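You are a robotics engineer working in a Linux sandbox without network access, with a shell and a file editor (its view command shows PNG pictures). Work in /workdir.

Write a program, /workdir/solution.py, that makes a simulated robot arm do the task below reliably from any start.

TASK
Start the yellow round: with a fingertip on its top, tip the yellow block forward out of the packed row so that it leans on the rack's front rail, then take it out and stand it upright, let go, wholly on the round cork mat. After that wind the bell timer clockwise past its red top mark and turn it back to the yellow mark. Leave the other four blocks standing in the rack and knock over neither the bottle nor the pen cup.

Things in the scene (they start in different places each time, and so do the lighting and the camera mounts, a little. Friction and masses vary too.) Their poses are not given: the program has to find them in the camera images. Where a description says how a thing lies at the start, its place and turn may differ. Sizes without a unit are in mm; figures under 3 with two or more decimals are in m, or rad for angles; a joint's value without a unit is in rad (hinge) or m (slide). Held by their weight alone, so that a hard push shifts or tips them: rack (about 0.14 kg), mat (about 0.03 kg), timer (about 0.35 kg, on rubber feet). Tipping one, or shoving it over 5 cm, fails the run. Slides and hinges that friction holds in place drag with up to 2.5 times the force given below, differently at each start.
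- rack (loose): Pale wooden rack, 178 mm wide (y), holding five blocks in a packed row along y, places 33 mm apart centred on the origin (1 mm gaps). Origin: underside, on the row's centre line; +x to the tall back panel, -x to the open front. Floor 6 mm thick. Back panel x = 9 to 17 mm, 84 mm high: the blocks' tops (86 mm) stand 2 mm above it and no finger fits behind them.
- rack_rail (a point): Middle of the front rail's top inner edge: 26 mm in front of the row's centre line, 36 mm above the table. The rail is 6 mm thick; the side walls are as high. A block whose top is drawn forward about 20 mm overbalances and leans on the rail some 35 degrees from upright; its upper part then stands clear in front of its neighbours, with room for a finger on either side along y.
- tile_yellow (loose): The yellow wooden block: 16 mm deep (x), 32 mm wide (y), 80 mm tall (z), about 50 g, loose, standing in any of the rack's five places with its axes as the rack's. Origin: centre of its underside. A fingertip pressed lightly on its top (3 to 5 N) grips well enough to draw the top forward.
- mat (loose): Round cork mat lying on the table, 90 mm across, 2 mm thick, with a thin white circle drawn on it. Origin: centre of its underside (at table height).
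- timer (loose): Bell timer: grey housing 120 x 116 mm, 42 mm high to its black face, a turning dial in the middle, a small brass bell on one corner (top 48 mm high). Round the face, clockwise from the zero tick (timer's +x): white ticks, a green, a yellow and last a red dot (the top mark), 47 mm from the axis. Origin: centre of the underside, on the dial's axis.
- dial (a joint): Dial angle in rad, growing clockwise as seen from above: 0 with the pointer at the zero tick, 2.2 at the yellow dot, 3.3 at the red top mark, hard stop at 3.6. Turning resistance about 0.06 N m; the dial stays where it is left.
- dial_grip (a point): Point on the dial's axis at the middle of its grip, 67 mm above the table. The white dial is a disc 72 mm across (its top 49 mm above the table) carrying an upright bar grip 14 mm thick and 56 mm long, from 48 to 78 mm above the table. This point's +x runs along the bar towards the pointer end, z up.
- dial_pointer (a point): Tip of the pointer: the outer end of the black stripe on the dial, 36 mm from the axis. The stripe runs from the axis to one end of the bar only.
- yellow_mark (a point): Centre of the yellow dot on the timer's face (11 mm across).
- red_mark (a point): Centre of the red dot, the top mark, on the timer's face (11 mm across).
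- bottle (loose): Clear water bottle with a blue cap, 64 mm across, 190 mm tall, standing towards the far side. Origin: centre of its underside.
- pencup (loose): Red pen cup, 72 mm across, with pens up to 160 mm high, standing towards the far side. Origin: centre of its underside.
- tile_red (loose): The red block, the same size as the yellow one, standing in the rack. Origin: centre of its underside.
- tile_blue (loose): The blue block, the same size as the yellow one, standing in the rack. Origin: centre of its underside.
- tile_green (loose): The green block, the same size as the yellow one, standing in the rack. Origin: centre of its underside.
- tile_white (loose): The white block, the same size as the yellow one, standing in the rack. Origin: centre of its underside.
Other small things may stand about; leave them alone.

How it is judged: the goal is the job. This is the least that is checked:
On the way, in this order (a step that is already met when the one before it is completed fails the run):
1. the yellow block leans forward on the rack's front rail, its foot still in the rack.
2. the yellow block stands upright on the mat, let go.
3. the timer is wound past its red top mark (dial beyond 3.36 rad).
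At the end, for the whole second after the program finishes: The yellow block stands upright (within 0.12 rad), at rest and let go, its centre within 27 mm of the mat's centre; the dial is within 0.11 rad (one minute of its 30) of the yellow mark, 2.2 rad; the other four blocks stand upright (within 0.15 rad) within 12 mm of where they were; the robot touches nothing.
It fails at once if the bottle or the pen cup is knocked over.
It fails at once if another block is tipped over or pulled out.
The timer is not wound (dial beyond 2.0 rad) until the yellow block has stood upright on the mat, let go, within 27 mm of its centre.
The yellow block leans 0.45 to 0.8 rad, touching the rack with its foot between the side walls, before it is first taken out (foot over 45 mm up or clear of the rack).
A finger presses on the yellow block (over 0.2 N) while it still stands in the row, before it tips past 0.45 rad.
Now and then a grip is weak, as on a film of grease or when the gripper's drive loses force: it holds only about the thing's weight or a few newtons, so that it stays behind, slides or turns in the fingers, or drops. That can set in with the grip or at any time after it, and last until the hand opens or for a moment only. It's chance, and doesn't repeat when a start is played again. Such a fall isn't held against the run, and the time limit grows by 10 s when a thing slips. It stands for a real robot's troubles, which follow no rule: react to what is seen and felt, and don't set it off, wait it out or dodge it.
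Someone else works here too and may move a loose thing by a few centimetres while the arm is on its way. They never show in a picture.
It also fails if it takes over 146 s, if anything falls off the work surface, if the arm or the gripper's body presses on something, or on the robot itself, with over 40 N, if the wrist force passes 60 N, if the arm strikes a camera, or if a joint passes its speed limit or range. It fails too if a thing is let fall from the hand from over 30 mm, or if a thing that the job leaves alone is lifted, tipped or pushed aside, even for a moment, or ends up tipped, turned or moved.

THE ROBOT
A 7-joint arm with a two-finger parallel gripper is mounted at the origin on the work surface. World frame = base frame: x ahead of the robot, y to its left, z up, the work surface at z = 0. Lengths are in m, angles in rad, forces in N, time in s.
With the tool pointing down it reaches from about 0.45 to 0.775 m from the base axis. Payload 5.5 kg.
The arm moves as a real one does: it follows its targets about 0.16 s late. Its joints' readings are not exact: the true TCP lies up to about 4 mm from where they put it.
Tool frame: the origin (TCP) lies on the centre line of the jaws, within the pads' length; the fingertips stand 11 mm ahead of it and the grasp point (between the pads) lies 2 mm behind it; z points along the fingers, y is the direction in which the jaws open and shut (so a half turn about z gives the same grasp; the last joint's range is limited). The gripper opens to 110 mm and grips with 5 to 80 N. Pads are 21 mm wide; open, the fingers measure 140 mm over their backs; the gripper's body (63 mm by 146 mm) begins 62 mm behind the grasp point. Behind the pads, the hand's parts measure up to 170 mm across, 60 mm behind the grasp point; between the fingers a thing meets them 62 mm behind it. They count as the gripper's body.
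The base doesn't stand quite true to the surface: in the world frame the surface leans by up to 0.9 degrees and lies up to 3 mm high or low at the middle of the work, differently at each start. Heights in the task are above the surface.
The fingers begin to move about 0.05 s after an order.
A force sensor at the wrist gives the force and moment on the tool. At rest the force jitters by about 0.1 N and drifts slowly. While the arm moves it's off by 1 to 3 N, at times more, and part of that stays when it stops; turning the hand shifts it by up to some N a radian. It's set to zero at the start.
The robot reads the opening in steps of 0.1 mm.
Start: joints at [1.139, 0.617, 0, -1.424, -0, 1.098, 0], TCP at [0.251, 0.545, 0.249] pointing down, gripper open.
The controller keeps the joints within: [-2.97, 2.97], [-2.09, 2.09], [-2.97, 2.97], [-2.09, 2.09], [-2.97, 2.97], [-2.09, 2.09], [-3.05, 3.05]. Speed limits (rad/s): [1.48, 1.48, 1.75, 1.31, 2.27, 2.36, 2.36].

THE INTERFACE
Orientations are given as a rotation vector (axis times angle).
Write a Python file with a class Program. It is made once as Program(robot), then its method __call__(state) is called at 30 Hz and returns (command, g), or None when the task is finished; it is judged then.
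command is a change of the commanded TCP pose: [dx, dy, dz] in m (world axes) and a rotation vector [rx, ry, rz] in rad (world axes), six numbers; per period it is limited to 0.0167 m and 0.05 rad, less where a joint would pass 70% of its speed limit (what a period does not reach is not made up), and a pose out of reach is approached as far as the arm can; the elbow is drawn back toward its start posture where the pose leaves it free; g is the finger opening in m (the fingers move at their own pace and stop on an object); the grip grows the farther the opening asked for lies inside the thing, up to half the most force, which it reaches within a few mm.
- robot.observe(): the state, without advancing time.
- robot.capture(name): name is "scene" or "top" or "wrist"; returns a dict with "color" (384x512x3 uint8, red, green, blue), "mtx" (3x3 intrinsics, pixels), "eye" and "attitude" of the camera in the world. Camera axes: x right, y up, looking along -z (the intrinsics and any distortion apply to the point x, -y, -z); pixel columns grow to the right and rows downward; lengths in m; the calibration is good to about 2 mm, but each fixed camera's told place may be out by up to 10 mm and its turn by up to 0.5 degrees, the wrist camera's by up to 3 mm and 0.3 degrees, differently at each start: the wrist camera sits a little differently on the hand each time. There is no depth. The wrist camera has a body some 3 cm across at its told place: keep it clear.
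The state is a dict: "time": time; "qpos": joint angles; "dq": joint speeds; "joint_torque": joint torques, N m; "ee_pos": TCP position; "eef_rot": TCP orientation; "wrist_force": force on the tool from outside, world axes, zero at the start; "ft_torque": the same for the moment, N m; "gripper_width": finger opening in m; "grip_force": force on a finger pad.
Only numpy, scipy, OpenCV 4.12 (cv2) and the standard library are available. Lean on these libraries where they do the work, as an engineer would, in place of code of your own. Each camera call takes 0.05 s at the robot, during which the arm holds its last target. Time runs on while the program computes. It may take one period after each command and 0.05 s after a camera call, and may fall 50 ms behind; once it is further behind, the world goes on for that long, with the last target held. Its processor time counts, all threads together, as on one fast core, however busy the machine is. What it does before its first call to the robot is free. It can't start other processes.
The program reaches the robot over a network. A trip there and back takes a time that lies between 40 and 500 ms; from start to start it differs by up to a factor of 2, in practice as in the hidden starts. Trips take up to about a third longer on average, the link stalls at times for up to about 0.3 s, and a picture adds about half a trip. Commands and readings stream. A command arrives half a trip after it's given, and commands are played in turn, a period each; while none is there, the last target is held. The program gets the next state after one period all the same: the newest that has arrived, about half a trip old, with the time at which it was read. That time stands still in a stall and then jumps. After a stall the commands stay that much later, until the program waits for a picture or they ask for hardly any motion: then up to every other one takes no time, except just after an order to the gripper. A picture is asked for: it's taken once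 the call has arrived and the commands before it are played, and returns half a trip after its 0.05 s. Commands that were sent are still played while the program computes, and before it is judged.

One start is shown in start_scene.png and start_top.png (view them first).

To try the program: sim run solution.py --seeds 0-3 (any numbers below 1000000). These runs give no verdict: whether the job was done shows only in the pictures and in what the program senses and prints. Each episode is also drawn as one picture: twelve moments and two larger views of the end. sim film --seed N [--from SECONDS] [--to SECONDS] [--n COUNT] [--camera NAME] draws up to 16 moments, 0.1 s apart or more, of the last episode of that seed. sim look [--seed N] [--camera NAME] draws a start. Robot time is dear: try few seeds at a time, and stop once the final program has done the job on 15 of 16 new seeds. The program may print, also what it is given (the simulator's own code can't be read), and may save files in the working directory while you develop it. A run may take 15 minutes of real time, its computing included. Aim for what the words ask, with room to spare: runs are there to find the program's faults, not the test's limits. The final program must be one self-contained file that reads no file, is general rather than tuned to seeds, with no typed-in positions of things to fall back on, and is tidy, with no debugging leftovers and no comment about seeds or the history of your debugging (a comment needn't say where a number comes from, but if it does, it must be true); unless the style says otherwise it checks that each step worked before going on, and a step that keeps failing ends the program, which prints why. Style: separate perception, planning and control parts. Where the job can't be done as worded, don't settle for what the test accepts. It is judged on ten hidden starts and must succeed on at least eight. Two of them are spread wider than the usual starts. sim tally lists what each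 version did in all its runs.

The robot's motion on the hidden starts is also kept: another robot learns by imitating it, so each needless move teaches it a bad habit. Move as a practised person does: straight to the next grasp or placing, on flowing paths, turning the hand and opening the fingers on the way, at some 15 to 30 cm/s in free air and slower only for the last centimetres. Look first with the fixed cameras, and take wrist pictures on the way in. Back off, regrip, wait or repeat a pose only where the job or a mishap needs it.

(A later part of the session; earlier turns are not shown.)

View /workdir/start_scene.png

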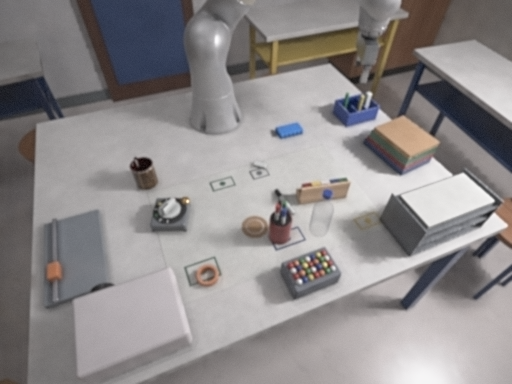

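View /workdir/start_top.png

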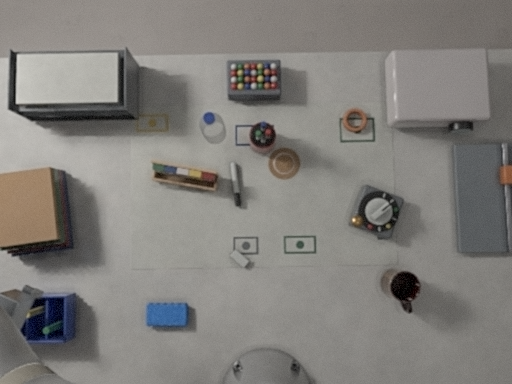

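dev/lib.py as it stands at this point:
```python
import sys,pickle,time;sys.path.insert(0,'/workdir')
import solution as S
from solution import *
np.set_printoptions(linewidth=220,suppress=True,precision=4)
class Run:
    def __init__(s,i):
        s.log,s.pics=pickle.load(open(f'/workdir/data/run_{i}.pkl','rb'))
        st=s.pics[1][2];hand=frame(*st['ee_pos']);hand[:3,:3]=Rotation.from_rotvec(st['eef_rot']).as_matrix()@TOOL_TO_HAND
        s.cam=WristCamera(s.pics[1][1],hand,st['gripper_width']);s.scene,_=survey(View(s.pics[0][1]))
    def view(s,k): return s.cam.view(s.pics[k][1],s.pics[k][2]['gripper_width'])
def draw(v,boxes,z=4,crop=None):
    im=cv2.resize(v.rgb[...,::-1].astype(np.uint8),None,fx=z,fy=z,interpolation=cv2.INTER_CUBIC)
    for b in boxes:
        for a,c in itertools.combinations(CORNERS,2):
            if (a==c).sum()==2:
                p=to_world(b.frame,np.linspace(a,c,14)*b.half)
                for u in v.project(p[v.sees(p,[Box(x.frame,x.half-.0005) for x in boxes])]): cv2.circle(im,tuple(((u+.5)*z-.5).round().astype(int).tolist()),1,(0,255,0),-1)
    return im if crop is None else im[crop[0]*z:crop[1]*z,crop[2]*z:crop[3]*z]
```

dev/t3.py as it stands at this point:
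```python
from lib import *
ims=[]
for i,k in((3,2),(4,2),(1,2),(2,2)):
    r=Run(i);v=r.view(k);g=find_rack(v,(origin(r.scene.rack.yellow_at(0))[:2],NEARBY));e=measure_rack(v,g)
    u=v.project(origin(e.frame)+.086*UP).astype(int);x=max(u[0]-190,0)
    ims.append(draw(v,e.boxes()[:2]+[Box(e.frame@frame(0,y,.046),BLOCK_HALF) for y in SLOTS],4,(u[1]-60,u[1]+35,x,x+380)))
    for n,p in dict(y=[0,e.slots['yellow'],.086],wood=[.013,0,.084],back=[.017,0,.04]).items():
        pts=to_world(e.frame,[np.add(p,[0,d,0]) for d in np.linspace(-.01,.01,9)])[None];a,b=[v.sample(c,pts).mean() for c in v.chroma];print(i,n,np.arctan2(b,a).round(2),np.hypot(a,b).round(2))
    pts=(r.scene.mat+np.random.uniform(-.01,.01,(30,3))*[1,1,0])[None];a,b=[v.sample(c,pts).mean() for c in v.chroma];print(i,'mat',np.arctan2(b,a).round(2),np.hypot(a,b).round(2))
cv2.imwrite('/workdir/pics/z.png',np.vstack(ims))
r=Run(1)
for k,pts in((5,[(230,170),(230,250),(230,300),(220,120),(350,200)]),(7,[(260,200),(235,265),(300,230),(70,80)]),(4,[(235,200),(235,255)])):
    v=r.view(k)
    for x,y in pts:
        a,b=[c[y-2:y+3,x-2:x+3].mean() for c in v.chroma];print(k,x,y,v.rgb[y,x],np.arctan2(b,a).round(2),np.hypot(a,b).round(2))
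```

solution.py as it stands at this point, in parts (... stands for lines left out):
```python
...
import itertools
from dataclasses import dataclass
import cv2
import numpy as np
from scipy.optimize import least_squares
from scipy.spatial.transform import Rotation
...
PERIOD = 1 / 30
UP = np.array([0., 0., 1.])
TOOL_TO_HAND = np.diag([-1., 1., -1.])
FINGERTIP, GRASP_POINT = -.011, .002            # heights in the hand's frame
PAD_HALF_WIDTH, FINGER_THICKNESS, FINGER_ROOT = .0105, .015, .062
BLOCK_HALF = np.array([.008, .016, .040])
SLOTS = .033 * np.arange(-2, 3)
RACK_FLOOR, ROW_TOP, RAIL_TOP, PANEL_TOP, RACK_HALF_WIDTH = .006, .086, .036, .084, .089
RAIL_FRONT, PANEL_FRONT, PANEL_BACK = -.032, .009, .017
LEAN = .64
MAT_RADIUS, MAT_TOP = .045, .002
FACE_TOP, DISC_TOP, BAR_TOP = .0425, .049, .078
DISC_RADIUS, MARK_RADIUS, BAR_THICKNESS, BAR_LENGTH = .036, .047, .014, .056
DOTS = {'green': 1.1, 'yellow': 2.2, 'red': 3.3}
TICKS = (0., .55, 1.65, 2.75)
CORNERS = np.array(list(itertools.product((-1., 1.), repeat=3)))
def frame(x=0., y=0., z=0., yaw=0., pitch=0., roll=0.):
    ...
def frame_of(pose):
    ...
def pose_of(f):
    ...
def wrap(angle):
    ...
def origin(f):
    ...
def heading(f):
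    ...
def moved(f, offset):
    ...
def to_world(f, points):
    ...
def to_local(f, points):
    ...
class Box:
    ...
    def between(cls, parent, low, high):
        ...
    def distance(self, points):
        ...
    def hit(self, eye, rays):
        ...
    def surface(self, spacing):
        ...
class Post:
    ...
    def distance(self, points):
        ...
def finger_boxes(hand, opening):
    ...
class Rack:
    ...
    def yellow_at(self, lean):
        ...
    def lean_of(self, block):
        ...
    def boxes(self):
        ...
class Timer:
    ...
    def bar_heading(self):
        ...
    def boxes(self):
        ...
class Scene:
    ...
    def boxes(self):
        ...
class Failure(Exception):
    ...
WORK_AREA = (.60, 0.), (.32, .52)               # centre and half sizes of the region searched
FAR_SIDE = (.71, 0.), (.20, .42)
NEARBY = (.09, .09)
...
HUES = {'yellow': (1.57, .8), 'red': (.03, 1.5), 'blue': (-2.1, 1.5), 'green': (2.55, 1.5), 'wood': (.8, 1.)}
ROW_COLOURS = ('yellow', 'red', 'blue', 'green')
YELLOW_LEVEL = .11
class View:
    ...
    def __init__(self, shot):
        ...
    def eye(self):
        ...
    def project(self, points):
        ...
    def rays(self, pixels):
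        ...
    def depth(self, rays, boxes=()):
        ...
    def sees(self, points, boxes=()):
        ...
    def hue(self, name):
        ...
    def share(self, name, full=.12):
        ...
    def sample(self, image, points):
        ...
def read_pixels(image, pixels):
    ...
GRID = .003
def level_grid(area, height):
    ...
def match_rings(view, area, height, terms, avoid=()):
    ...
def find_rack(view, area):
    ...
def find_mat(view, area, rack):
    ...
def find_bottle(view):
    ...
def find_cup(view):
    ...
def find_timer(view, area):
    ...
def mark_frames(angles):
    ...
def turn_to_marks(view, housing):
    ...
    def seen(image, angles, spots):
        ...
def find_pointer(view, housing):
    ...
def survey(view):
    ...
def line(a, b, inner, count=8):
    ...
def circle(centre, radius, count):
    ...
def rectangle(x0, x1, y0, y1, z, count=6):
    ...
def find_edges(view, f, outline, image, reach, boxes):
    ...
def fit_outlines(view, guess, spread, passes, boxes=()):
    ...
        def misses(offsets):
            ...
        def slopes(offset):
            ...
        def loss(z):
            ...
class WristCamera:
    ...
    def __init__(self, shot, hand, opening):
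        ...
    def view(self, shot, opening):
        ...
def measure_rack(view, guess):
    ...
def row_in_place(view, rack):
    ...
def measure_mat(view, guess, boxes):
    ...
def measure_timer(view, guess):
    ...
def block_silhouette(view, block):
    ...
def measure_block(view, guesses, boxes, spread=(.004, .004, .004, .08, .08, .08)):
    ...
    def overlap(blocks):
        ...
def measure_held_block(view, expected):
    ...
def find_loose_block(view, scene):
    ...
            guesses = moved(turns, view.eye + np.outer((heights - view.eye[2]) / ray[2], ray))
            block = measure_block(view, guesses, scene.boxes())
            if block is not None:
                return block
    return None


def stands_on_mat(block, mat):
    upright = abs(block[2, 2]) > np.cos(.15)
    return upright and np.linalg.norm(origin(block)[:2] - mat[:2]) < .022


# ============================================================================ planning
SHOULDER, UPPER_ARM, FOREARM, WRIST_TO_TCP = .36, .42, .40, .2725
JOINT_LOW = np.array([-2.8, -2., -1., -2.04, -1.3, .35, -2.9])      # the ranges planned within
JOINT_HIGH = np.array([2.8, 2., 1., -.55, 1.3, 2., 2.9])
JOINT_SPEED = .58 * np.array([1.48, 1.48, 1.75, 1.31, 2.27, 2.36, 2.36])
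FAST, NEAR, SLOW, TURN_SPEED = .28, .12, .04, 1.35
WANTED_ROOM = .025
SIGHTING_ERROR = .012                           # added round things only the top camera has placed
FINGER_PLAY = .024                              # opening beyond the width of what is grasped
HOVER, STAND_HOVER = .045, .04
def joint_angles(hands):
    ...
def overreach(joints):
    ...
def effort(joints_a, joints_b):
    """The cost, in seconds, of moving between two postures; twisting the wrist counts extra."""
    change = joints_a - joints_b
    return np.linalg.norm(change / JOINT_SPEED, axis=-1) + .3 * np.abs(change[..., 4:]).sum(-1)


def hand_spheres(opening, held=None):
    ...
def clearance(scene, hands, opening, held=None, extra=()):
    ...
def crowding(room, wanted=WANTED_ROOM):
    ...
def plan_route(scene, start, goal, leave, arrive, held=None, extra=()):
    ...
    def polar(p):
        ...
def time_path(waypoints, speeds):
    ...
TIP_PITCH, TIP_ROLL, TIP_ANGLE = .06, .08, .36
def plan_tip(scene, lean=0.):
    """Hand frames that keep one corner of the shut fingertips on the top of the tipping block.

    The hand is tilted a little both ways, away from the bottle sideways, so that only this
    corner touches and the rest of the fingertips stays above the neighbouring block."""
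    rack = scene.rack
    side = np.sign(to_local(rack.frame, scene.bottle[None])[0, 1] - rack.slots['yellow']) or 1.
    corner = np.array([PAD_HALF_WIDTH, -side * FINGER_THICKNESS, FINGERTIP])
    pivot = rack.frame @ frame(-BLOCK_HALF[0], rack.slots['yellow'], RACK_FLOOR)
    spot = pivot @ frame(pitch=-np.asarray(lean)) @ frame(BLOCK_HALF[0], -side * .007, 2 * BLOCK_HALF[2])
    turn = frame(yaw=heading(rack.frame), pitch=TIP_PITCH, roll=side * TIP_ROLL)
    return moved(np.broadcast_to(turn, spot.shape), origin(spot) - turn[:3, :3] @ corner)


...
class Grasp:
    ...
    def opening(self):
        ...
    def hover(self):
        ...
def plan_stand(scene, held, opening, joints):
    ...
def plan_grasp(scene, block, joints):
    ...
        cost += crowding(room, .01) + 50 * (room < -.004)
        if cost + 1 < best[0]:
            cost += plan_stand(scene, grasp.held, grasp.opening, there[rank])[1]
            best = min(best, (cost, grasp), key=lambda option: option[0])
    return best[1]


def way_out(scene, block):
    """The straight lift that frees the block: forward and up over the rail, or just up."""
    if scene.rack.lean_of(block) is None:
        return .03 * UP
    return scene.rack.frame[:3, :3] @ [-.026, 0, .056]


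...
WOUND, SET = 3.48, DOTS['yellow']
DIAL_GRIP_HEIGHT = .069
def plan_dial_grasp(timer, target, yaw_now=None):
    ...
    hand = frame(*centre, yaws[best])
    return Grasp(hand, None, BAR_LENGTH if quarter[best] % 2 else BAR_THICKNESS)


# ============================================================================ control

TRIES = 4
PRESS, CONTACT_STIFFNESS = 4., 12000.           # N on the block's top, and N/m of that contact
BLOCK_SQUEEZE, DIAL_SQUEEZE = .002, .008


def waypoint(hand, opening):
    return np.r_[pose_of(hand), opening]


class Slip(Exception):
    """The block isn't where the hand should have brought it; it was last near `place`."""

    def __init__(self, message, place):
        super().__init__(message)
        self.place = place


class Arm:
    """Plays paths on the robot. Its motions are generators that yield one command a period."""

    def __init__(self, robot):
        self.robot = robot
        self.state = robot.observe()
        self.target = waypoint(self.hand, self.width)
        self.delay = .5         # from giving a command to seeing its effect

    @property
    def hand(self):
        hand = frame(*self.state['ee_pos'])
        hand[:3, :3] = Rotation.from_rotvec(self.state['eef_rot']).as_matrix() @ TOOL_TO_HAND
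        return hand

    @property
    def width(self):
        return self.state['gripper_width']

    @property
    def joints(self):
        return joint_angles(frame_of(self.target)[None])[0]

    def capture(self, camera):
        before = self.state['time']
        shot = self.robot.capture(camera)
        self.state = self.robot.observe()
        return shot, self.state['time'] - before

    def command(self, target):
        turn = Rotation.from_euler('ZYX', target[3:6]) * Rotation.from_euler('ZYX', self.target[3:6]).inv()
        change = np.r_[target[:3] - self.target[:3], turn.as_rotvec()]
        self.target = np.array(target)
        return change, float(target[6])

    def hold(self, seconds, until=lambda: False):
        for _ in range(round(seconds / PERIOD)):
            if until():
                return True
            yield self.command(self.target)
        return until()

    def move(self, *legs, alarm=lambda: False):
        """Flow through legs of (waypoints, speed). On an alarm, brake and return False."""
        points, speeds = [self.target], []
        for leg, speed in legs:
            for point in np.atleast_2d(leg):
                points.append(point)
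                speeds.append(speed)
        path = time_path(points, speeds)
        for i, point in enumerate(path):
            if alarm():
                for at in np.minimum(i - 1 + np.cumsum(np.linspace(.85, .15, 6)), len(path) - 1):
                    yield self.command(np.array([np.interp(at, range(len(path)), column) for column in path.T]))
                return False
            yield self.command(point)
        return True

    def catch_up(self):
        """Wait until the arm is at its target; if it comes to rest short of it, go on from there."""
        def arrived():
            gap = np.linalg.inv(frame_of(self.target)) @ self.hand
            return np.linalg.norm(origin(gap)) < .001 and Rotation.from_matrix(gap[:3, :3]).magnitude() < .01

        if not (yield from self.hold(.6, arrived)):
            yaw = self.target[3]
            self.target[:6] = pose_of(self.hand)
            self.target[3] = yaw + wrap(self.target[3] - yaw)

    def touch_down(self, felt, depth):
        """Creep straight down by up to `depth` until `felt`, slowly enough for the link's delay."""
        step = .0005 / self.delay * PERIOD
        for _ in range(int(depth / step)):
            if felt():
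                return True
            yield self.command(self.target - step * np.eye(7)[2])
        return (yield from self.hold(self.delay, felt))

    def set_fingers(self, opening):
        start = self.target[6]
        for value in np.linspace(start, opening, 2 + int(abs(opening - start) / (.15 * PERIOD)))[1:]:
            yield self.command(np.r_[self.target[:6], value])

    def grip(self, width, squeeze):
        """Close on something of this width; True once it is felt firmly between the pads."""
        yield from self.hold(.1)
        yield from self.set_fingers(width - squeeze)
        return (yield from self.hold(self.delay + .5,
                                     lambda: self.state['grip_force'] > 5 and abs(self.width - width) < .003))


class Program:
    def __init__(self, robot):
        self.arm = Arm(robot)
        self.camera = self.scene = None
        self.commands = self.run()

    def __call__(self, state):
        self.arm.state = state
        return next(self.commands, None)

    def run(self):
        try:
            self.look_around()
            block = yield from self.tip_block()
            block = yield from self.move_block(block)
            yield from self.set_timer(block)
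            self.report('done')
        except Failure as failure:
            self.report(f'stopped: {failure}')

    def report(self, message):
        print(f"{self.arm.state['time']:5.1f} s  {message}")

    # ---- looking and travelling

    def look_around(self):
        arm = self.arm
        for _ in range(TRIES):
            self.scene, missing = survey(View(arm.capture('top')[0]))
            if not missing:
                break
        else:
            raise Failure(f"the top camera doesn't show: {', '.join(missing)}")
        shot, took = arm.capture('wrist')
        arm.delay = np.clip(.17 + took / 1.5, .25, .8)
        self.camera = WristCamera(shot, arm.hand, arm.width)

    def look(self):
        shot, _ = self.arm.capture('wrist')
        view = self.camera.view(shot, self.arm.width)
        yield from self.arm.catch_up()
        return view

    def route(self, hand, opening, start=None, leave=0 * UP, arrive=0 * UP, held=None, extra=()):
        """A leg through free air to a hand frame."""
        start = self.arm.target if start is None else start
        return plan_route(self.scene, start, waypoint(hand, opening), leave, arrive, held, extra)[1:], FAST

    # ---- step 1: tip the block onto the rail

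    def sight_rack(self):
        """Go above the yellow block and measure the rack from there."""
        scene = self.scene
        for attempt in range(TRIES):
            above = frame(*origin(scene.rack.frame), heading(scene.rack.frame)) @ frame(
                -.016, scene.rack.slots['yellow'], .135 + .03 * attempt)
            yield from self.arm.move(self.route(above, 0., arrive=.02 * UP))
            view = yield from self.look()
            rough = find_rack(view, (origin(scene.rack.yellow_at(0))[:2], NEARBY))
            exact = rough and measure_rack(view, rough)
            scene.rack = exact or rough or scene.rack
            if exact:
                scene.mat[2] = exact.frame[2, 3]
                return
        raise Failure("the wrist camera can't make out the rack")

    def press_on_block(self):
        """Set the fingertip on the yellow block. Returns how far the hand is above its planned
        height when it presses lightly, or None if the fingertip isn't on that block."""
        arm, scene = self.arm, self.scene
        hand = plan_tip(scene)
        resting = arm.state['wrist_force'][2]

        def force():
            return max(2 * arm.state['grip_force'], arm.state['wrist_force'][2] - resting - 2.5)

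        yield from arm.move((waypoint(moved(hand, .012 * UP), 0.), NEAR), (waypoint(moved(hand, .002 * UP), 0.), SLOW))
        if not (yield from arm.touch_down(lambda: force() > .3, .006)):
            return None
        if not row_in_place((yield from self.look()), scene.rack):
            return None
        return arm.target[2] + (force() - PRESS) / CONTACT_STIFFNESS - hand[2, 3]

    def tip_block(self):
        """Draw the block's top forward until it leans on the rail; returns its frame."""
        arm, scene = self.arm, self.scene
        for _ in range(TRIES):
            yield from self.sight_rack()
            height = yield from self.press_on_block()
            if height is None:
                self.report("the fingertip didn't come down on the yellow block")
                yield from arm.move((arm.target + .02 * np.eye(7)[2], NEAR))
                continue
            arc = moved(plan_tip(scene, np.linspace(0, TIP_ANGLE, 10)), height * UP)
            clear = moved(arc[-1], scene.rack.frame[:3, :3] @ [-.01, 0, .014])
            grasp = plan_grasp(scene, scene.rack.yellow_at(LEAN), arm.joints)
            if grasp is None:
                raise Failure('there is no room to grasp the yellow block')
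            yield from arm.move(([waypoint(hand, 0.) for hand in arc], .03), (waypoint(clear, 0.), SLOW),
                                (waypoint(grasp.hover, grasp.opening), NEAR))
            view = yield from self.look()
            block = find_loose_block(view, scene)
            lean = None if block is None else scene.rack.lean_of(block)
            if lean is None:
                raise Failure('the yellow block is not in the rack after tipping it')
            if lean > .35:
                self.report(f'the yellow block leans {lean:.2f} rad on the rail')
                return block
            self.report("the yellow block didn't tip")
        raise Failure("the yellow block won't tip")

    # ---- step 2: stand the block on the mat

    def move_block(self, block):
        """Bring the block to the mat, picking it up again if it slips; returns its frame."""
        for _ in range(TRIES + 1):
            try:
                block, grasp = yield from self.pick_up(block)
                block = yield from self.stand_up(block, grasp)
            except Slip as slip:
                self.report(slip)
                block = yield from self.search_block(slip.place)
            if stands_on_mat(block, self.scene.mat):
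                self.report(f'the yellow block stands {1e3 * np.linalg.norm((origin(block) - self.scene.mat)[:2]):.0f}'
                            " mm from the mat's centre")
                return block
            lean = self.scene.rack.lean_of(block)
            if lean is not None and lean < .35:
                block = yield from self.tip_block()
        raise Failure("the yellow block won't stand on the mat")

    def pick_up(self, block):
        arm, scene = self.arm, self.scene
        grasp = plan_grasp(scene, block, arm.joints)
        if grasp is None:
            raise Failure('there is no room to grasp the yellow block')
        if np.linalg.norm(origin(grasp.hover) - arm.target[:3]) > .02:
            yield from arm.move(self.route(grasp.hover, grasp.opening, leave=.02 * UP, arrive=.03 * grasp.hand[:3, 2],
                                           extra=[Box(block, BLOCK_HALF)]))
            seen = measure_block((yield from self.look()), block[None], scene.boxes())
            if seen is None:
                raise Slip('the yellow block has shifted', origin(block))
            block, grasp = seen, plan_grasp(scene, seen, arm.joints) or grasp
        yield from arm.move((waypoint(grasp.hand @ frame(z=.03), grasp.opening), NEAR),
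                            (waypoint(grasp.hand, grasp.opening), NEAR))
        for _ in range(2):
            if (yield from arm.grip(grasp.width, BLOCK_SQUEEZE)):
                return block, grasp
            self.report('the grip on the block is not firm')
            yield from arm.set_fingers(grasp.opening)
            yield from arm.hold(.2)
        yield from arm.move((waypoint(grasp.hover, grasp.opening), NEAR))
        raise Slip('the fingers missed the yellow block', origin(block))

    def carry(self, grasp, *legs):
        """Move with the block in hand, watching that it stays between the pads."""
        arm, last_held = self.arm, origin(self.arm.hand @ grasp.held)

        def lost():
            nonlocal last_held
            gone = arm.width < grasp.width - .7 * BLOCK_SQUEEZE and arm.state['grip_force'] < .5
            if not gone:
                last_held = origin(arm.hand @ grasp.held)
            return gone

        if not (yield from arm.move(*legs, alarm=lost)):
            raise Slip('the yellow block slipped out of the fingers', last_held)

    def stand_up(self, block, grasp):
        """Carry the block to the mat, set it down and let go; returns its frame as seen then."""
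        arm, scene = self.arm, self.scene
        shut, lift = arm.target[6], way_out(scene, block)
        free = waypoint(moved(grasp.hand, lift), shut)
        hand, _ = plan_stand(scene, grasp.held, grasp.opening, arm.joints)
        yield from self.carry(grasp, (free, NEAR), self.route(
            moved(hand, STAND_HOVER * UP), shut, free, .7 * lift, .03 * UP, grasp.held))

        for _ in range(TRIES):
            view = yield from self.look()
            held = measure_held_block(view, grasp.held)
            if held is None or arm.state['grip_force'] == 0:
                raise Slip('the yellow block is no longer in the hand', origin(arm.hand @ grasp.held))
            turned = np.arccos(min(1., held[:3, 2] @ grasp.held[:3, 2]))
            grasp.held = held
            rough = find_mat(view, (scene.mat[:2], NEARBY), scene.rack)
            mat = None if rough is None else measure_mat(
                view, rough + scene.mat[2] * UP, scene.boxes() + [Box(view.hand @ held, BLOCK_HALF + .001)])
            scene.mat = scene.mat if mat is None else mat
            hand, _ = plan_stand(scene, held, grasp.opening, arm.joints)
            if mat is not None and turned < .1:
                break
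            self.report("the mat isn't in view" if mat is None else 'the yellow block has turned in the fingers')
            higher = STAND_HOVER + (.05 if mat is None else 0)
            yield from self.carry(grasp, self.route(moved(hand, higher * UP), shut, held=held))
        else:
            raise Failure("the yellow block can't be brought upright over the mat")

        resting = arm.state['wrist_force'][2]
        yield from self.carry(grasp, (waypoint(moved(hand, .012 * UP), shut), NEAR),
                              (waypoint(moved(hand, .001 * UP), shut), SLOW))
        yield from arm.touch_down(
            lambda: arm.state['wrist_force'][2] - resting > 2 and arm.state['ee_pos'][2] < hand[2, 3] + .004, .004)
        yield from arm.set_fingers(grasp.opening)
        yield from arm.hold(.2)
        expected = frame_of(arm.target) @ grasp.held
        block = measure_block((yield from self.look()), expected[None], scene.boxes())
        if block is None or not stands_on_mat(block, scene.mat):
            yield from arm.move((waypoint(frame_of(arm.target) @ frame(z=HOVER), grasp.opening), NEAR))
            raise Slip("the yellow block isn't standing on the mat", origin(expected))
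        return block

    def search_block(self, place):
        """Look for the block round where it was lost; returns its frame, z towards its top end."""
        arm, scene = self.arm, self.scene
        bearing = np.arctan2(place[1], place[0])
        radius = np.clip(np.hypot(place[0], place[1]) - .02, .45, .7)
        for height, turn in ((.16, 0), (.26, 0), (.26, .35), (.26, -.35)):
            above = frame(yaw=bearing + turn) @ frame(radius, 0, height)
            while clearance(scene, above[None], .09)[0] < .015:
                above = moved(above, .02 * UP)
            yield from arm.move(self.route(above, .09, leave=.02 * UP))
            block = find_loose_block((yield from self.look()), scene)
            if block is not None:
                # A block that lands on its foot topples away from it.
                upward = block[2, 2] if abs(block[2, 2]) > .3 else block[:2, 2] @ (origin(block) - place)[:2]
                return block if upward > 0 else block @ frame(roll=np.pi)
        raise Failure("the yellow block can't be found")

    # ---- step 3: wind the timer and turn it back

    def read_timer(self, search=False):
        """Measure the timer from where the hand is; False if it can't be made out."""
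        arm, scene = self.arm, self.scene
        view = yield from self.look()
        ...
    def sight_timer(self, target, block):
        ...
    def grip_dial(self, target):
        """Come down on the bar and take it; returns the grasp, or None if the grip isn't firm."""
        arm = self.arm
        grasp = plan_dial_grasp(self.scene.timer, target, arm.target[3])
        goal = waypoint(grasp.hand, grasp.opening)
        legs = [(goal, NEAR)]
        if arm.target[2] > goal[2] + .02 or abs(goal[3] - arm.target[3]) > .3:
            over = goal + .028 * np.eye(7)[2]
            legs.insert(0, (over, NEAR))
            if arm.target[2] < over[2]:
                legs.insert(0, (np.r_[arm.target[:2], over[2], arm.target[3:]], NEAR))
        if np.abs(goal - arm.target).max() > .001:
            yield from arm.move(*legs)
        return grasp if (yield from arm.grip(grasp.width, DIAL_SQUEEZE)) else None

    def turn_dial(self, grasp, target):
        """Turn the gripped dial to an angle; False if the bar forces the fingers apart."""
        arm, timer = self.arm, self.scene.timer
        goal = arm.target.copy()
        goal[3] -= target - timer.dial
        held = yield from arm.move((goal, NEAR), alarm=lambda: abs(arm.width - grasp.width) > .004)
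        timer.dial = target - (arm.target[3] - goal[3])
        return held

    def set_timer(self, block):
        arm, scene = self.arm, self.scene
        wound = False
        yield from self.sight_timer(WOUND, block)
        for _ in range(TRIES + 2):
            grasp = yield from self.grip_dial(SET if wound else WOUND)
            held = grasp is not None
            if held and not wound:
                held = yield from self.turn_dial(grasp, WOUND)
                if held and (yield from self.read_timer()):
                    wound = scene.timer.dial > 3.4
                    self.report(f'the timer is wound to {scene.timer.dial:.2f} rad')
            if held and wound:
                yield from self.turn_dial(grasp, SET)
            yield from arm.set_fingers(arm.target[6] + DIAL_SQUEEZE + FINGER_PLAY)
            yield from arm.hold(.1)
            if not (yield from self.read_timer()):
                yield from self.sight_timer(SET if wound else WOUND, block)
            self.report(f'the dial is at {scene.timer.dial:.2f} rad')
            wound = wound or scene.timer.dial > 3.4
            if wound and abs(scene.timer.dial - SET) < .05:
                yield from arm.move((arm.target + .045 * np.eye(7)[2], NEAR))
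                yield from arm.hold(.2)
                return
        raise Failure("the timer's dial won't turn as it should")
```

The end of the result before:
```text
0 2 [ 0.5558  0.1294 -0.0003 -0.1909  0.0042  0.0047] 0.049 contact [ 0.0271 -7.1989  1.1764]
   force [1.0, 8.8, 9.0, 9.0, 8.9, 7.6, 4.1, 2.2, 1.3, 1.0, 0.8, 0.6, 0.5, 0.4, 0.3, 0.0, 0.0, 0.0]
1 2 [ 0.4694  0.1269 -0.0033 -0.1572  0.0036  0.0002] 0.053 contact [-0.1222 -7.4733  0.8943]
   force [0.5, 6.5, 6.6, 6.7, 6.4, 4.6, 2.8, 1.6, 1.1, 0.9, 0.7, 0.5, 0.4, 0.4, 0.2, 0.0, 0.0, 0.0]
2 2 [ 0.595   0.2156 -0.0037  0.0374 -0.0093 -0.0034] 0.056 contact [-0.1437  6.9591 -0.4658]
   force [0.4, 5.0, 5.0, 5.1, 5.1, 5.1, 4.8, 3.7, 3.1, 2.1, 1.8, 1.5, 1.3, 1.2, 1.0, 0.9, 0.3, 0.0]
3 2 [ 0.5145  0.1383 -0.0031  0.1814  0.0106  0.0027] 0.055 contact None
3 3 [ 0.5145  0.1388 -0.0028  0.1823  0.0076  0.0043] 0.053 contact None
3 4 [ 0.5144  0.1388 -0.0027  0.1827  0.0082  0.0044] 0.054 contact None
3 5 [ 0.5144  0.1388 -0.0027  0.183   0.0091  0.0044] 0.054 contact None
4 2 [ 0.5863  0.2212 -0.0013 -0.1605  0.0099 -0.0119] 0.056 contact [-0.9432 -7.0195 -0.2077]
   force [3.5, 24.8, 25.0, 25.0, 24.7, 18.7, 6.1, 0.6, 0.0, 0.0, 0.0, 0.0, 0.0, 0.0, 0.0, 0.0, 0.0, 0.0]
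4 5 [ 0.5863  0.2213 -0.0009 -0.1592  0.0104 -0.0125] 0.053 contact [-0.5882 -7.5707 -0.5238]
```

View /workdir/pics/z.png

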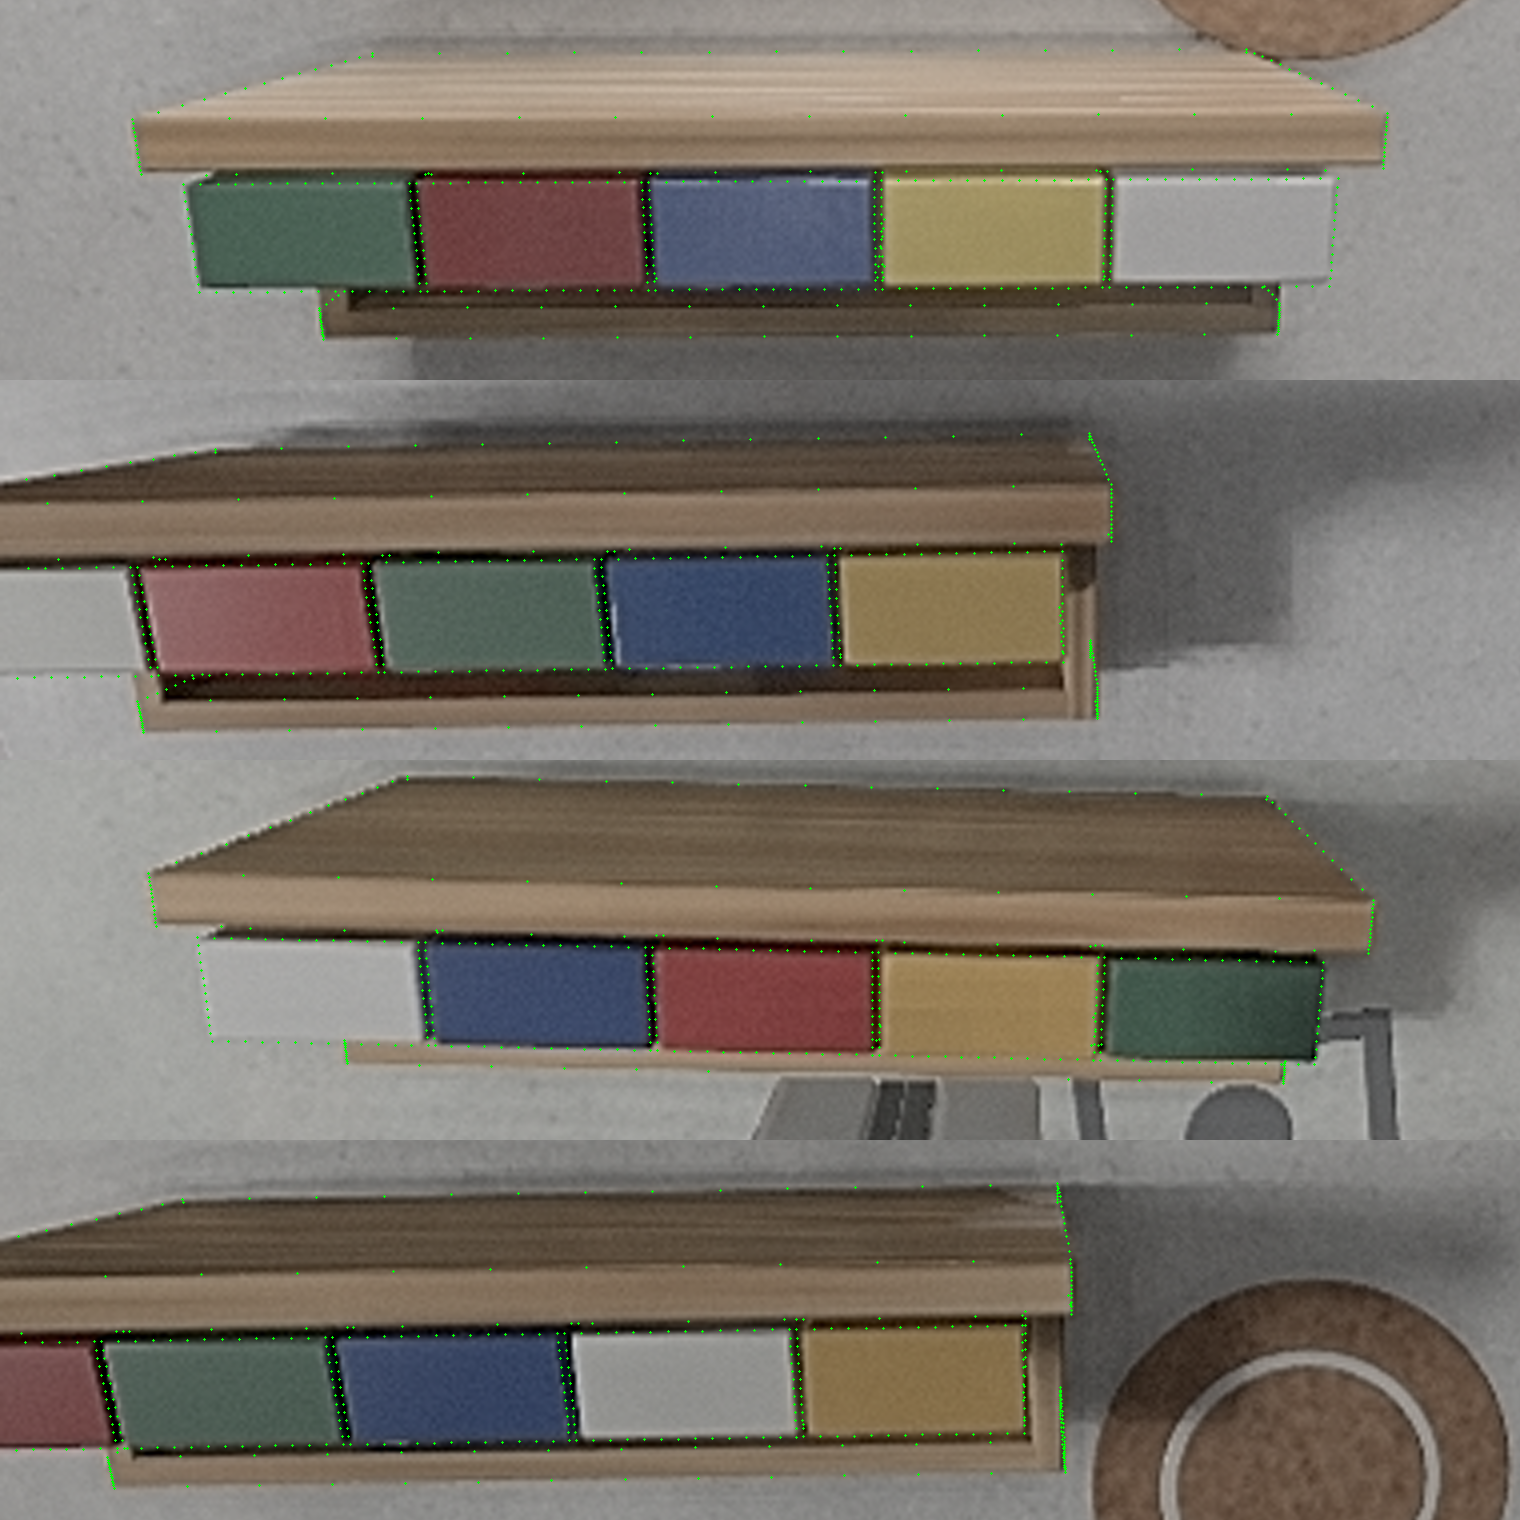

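```bash
cd /workdir; cat > dev/ed.py <<'E'
s=open('/workdir/solution.py').read()
def rep(a,b):
    global s
    assert s.count(a)==1,(s.count(a),a)
    s=s.replace(a,b)
def between(a,b,new):
    global s
    i=s.index(a);j=s.index(b,i);s=s[:i]+new+s[j:]
def save(): open('/workdir/solution.py','w').write(s)
E
cd dev; python3 - <<'E'
from ed import *
rep('''    return np.linalg.norm(change / JOINT_SPEED, axis=-1) + .3 * np.abs(change[..., 4:]).sum(-1)''',
'''    return np.linalg.norm(change / JOINT_SPEED, axis=-1) + .6 * np.abs(change[..., [4, 6]]).sum(-1)''')
rep('''    corner touches and the rest of the fingertips stays above the neighbouring block."""''','''    corner touches and the rest of the fingertips stays above the neighbouring block. The path
    sinks a little below the top's arc, because the block gives more once it stands on an edge."""''')
rep('''    return moved(np.broadcast_to(turn, spot.shape), origin(spot) - turn[:3, :3] @ corner)''','''    sink = np.multiply.outer(np.interp(lean, (0, .06, TIP_ANGLE), (0, .0002, .0005)), UP)
    return moved(np.broadcast_to(turn, spot.shape), origin(spot) - turn[:3, :3] @ corner - sink)''')
rep("PRESS, CONTACT_STIFFNESS = 4., 12000.  ","PRESS, CONTACT_STIFFNESS = 4., 15000.  ")
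rep("BLOCK_SQUEEZE, DIAL_SQUEEZE = .002, .008\n","""BLOCK_SQUEEZE, DIAL_SQUEEZE = .002, .008        # how far inside the thing the opening is asked for
DIAL_PRESS = .0005                              # bearing down by this keeps the timer's feet from slipping
DIAL_BACKLASH = .03
""")
between("    def touch_down(","    def set_fingers",'''    def touch_down(self, felt, depth, overshoot):
        """Creep down by up to `depth` until `felt`, so slowly that the news comes within `overshoot`."""
        step = overshoot / self.delay * PERIOD
        for _ in range(round(depth / step)):
            if felt():
                break
            yield self.command(raised(self.target, -step))

''')
rep('''class Slip(Exception):''','''def raised(point, height):
    return point + height * np.eye(7)[2]


class Slip(Exception):''')
rep("arm.target + .02 * np.eye(7)[2]","raised(arm.target, .02)")
rep("goal + .028 * np.eye(7)[2]","raised(goal, .028)")
rep("""arm.target + .045 * np.eye(7)[2], NEAR))
                yield from arm.hold(.2)
""","""raised(arm.target, .045), NEAR))
""")
rep("""                -.016, scene.rack.slots['yellow'], .135 + .03 * attempt)""","""                -.022, .01 + .45 * scene.rack.slots['yellow'], .14 + .03 * attempt)""")
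rep("""        if not (yield from arm.touch_down(lambda: force() > .3, .006)):
            return None
        if not row_in_place((yield from self.look()), scene.rack):
""","""        yield from arm.touch_down(lambda: force() > .3, .006, .0005)
        view = yield from self.look()
        if force() < .3 or not row_in_place(view, scene.rack):
""")
between("    def move_block(","    def pick_up",'''    def move_block(self, block):
        """Bring the block to the mat, picking it up again if it slips; returns its frame."""
        for _ in range(TRIES + 1):
            try:
                block, grasp = yield from self.pick_up(block)
                block = yield from self.stand_up(block, grasp)
            except Slip as slip:
                self.report(slip)
                block = yield from self.search_block(slip.place, block)
            if stands_on_mat(block, self.scene.mat):
                self.report(f'the yellow block stands {1e3 * np.linalg.norm((origin(block) - self.scene.mat)[:2]):.0f}'
                            " mm from the mat's centre")
                return block
            lean = self.scene.rack.lean_of(block)
            if lean is not None and lean < LEAST_LEAN:
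                block = yield from self.tip_block()
        raise Failure("the yellow block won't stand on the mat")

''')
rep("if lean > .35:","if lean > LEAST_LEAN:")
rep("TRIES = 4\n","TRIES = 4\nLEAST_LEAN = .45\n")
between("    def carry(","    # ---- step 3",'''    def is_empty(self, grasp):
        return self.arm.width < grasp.width - .7 * BLOCK_SQUEEZE and self.arm.state['grip_force'] < .5

    def carry(self, grasp, *legs):
        """Move with the block in hand, watching that it stays between the pads."""
        arm = self.arm
        if not (yield from arm.move(*legs, alarm=lambda: self.is_empty(grasp))):
            raise Slip('the yellow block slipped out of the fingers', origin(arm.last_gripping @ grasp.held))

    def update_mat(self, view, block):
        """Measure the mat, which the block may partly hide; False if it isn't in view."""
        scene = self.scene
        rough = find_mat(view, (scene.mat[:2], NEARBY), scene.rack)
        hiding = scene.boxes() + [Box(block, BLOCK_HALF + .001)]
        exact = None if rough is None else measure_mat(view, rough + scene.mat[2] * UP, hiding)
        scene.mat = scene.mat if exact is None else exact
        return exact is not None

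    def stand_up(self, block, grasp):
        """Carry the block to the mat, set it down and let go; returns its frame as seen then."""
        arm, scene = self.arm, self.scene
        shut, lift = arm.target[6], way_out(scene, block)
        free = waypoint(moved(grasp.hand, lift), shut)
        hand, _ = plan_stand(scene, grasp.held, grasp.opening, arm.joints)
        yield from self.carry(grasp, (free, NEAR), self.route(
            moved(hand, STAND_HOVER * UP), shut, free, .7 * lift, .03 * UP, grasp.held))

        for _ in range(TRIES):
            view = yield from self.look()
            if self.is_empty(grasp):
                raise Slip('the yellow block slipped out of the fingers', origin(arm.last_gripping @ grasp.held))
            held = measure_held_block(view, grasp.held)
            turned = held is not None and held[:3, 2] @ grasp.held[:3, 2] < np.cos(.1)
            grasp.held = grasp.held if held is None else held
            found = self.update_mat(view, view.hand @ grasp.held)
            hand, _ = plan_stand(scene, grasp.held, grasp.opening, arm.joints)
            if found and not turned:
                break
            self.report('the yellow block has turned in the fingers' if found else "the mat isn't in view")
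            height = STAND_HOVER if found else STAND_HOVER + .05
            yield from self.carry(grasp, self.route(moved(hand, height * UP), shut, held=grasp.held))
        else:
            raise Failure("the yellow block can't be brought upright over the mat")

        # If the picture didn't show how the block sits in the hand, feel for the mat from higher up.
        gap = .015 if held is None else .001
        resting = arm.state['wrist_force'][2]
        above, _ = self.route(moved(hand, (gap + .01) * UP), shut, arrive=.005 * UP, held=grasp.held)
        yield from self.carry(grasp, (above, NEAR), (waypoint(moved(hand, gap * UP), shut), SLOW))
        yield from arm.touch_down(lambda: arm.state['wrist_force'][2] - resting > 3, gap + .0008, .001)
        yield from arm.set_fingers(grasp.opening)
        yield from arm.hold(.15)
        expected = frame_of(arm.target) @ grasp.held
        block = measure_block((yield from self.look()), expected[None], scene.boxes())
        if block is None or not stands_on_mat(block, scene.mat):
            yield from arm.move((waypoint(frame_of(arm.target) @ frame(z=HOVER), grasp.opening), NEAR))
            raise Slip("the yellow block isn't standing on the mat", origin(expected))
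        return block

    def search_block(self, place, before):
        """Look for the block round the place where it was lost, given where it lay before.

        Returns its frame, z towards its top end."""
        arm, scene = self.arm, self.scene
        for above, opening in plan_search(scene, place, before, arm.joints):
            yield from arm.move(self.route(above, opening, leave=.01 * UP, extra=[Box(before, BLOCK_HALF)]))
            view = yield from self.look()
            block = find_loose_block(view, scene)
            if block is not None:
                self.update_mat(view, block)
                return top_end_up(view, block, place)
        raise Failure("the yellow block can't be found")

''')
rep('''def way_out(''','''def plan_search(scene, place, before, joints):
    """Hand frames and openings from which to look for a block that was lost near `place`."""
    grasp = plan_grasp(scene, before, joints) if np.linalg.norm(place - origin(before)) < .05 else None
    if grasp is not None:
        yield grasp.hover, grasp.opening
    bearing = np.arctan2(place[1], place[0])
    radius = np.clip(np.hypot(place[0], place[1]) - .02, .45, .68)
    for height, aside in ((.17, 0), (.28, 0), (.28, .35), (.28, -.35)):
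        above = frame(yaw=bearing + aside) @ frame(radius, 0, height)
        while clearance(scene, above[None], .09)[0] < .015:
            above = moved(above, .02 * UP)
        yield above, .09


def way_out(''')
rep('''def stands_on_mat(''','''def top_end_up(view, block, lost_at):
    """The block's frame with z towards its top end.

    The white spot on its front marks that end. If the spot is hidden, a lying block is taken to
    have landed on its foot and toppled away from where it was lost."""
    face = np.sign(to_local(block, view.eye[None])[0, 0]) * BLOCK_HALF[0]
    ends = to_world(block, [[face, y, end * z] for end in (1, -1) for y in (-.003, .003) for z in (.013, .018)])
    upper, lower = view.sample(view.hue('yellow'), ends[None]).reshape(2, -1).mean(1)
    if abs(block[2, 2]) > .5:
        upward = block[2, 2]
    elif view.sees(ends).all() and min(upper, lower) < .4 * max(upper, lower):
        upward = lower - upper
    else:
        upward = block[:2, 2] @ (origin(block) - lost_at)[:2]
    return block if upward > 0 else block @ frame(roll=np.pi)


def stands_on_mat(''')
rep('''        self.delay = .5         # from giving a command to seeing its effect
''','''        self.delay = .5                     # from giving a command to seeing its effect
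        self.last_gripping = self.hand      # where the pads last felt something

    def update(self, state):
        self.state = state
        if state['grip_force'] > 0:
            self.last_gripping = self.hand
''')
rep("        self.state = self.robot.observe()\n        return shot","        self.update(self.robot.observe())\n        return shot")
rep("        self.arm.state = state\n","        self.arm.update(state)\n")
rep('''        return grasp if (yield from arm.grip(grasp.width, DIAL_SQUEEZE)) else None
''','''        if not (yield from arm.grip(grasp.width, DIAL_SQUEEZE)):
            return None
        yield arm.command(raised(arm.target, -DIAL_PRESS))
        return grasp
''')
rep("        goal[3] -= target - timer.dial\n","        goal[3] -= target - timer.dial + DIAL_BACKLASH * np.sign(target - timer.dial) / 2\n")
rep("DIAL_BACKLASH = .03","DIAL_BACKLASH = .02                             # the dial trails the hand by about this")
rep(" * np.sign(target - timer.dial) / 2"," * np.sign(target - timer.dial)")
rep("if np.abs(goal - arm.target).max() > .001:","if np.abs((goal - arm.target) / [1, 1, 1, 10, 10, 10, 10]).max() > .002:")
rep("abs(scene.timer.dial - SET) < .05","abs(scene.timer.dial - SET) < .06")
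save()
E
cat > t6.py <<'E'
from lib import *
r=Run(1);sc=r.scene;v=r.view(2);sc.rack=measure_rack(v,find_rack(v,(origin(sc.rack.yellow_at(0))[:2],NEARBY)));sc.mat[2]=sc.rack.frame[2,3]
b=find_loose_block(r.view(4),sc);print(sc.rack.lean_of(b))
h=frame_of([0.428,0.1006,0.0552,-0.1424,0.0563,-0.0101]);e=np.linalg.inv(h)@b
v=r.view(5);t=time.time();m=measure_held_block(v,e);print(time.time()-t,pose_of(e),pose_of(m))
ims=[draw(v,[Box(v.hand@m,BLOCK_HALF)],2)]
for k in (6,7,8):
    v=r.view(k);t=time.time();b=find_loose_block(v,sc);print(time.time()-t,pose_of(b));ims.append(draw(v,[Box(b,BLOCK_HALF)],2))
    if k==7: print(to_local(b,(v.eye+v.rays(np.array([[245.,225]]))[0]*np.linspace(.1,.2,41)[:,None]))[::1][np.abs(np.abs(to_local(b,(v.eye+v.rays(np.array([[245.,225]]))[0]*np.linspace(.1,.2,41)[:,None]))[:,0])-.008)<.001])
cv2.imwrite('/workdir/pics/z.png',np.vstack([np.hstack(ims[:2]),np.hstack(ims[2:])])[::1,::1])
E
python3 t6.py
```

View /workdir/pics/z.png

```text
0.6586612771956454
0.012414693832397461 [ 0.0162 -0.0004 -0.0151 -0.0042 -0.7112 -0.0036] [ 0.0158 -0.0001 -0.0145 -0.0052 -0.7049  0.0049]
0.03338003158569336 [ 0.5368 -0.0186  0.0315  1.4397 -0.0083  0.1854]
0.053320884704589844 [ 0.5418 -0.0263  0.0286  1.4654 -0.0618 -0.0225]
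[[ 0.0088 -0.0013  0.0144]
 [ 0.0074 -0.0008  0.0124]]
0.03601360321044922 [ 0.5402 -0.0223  0.0393  1.4645  0.0432  0.1217]
```

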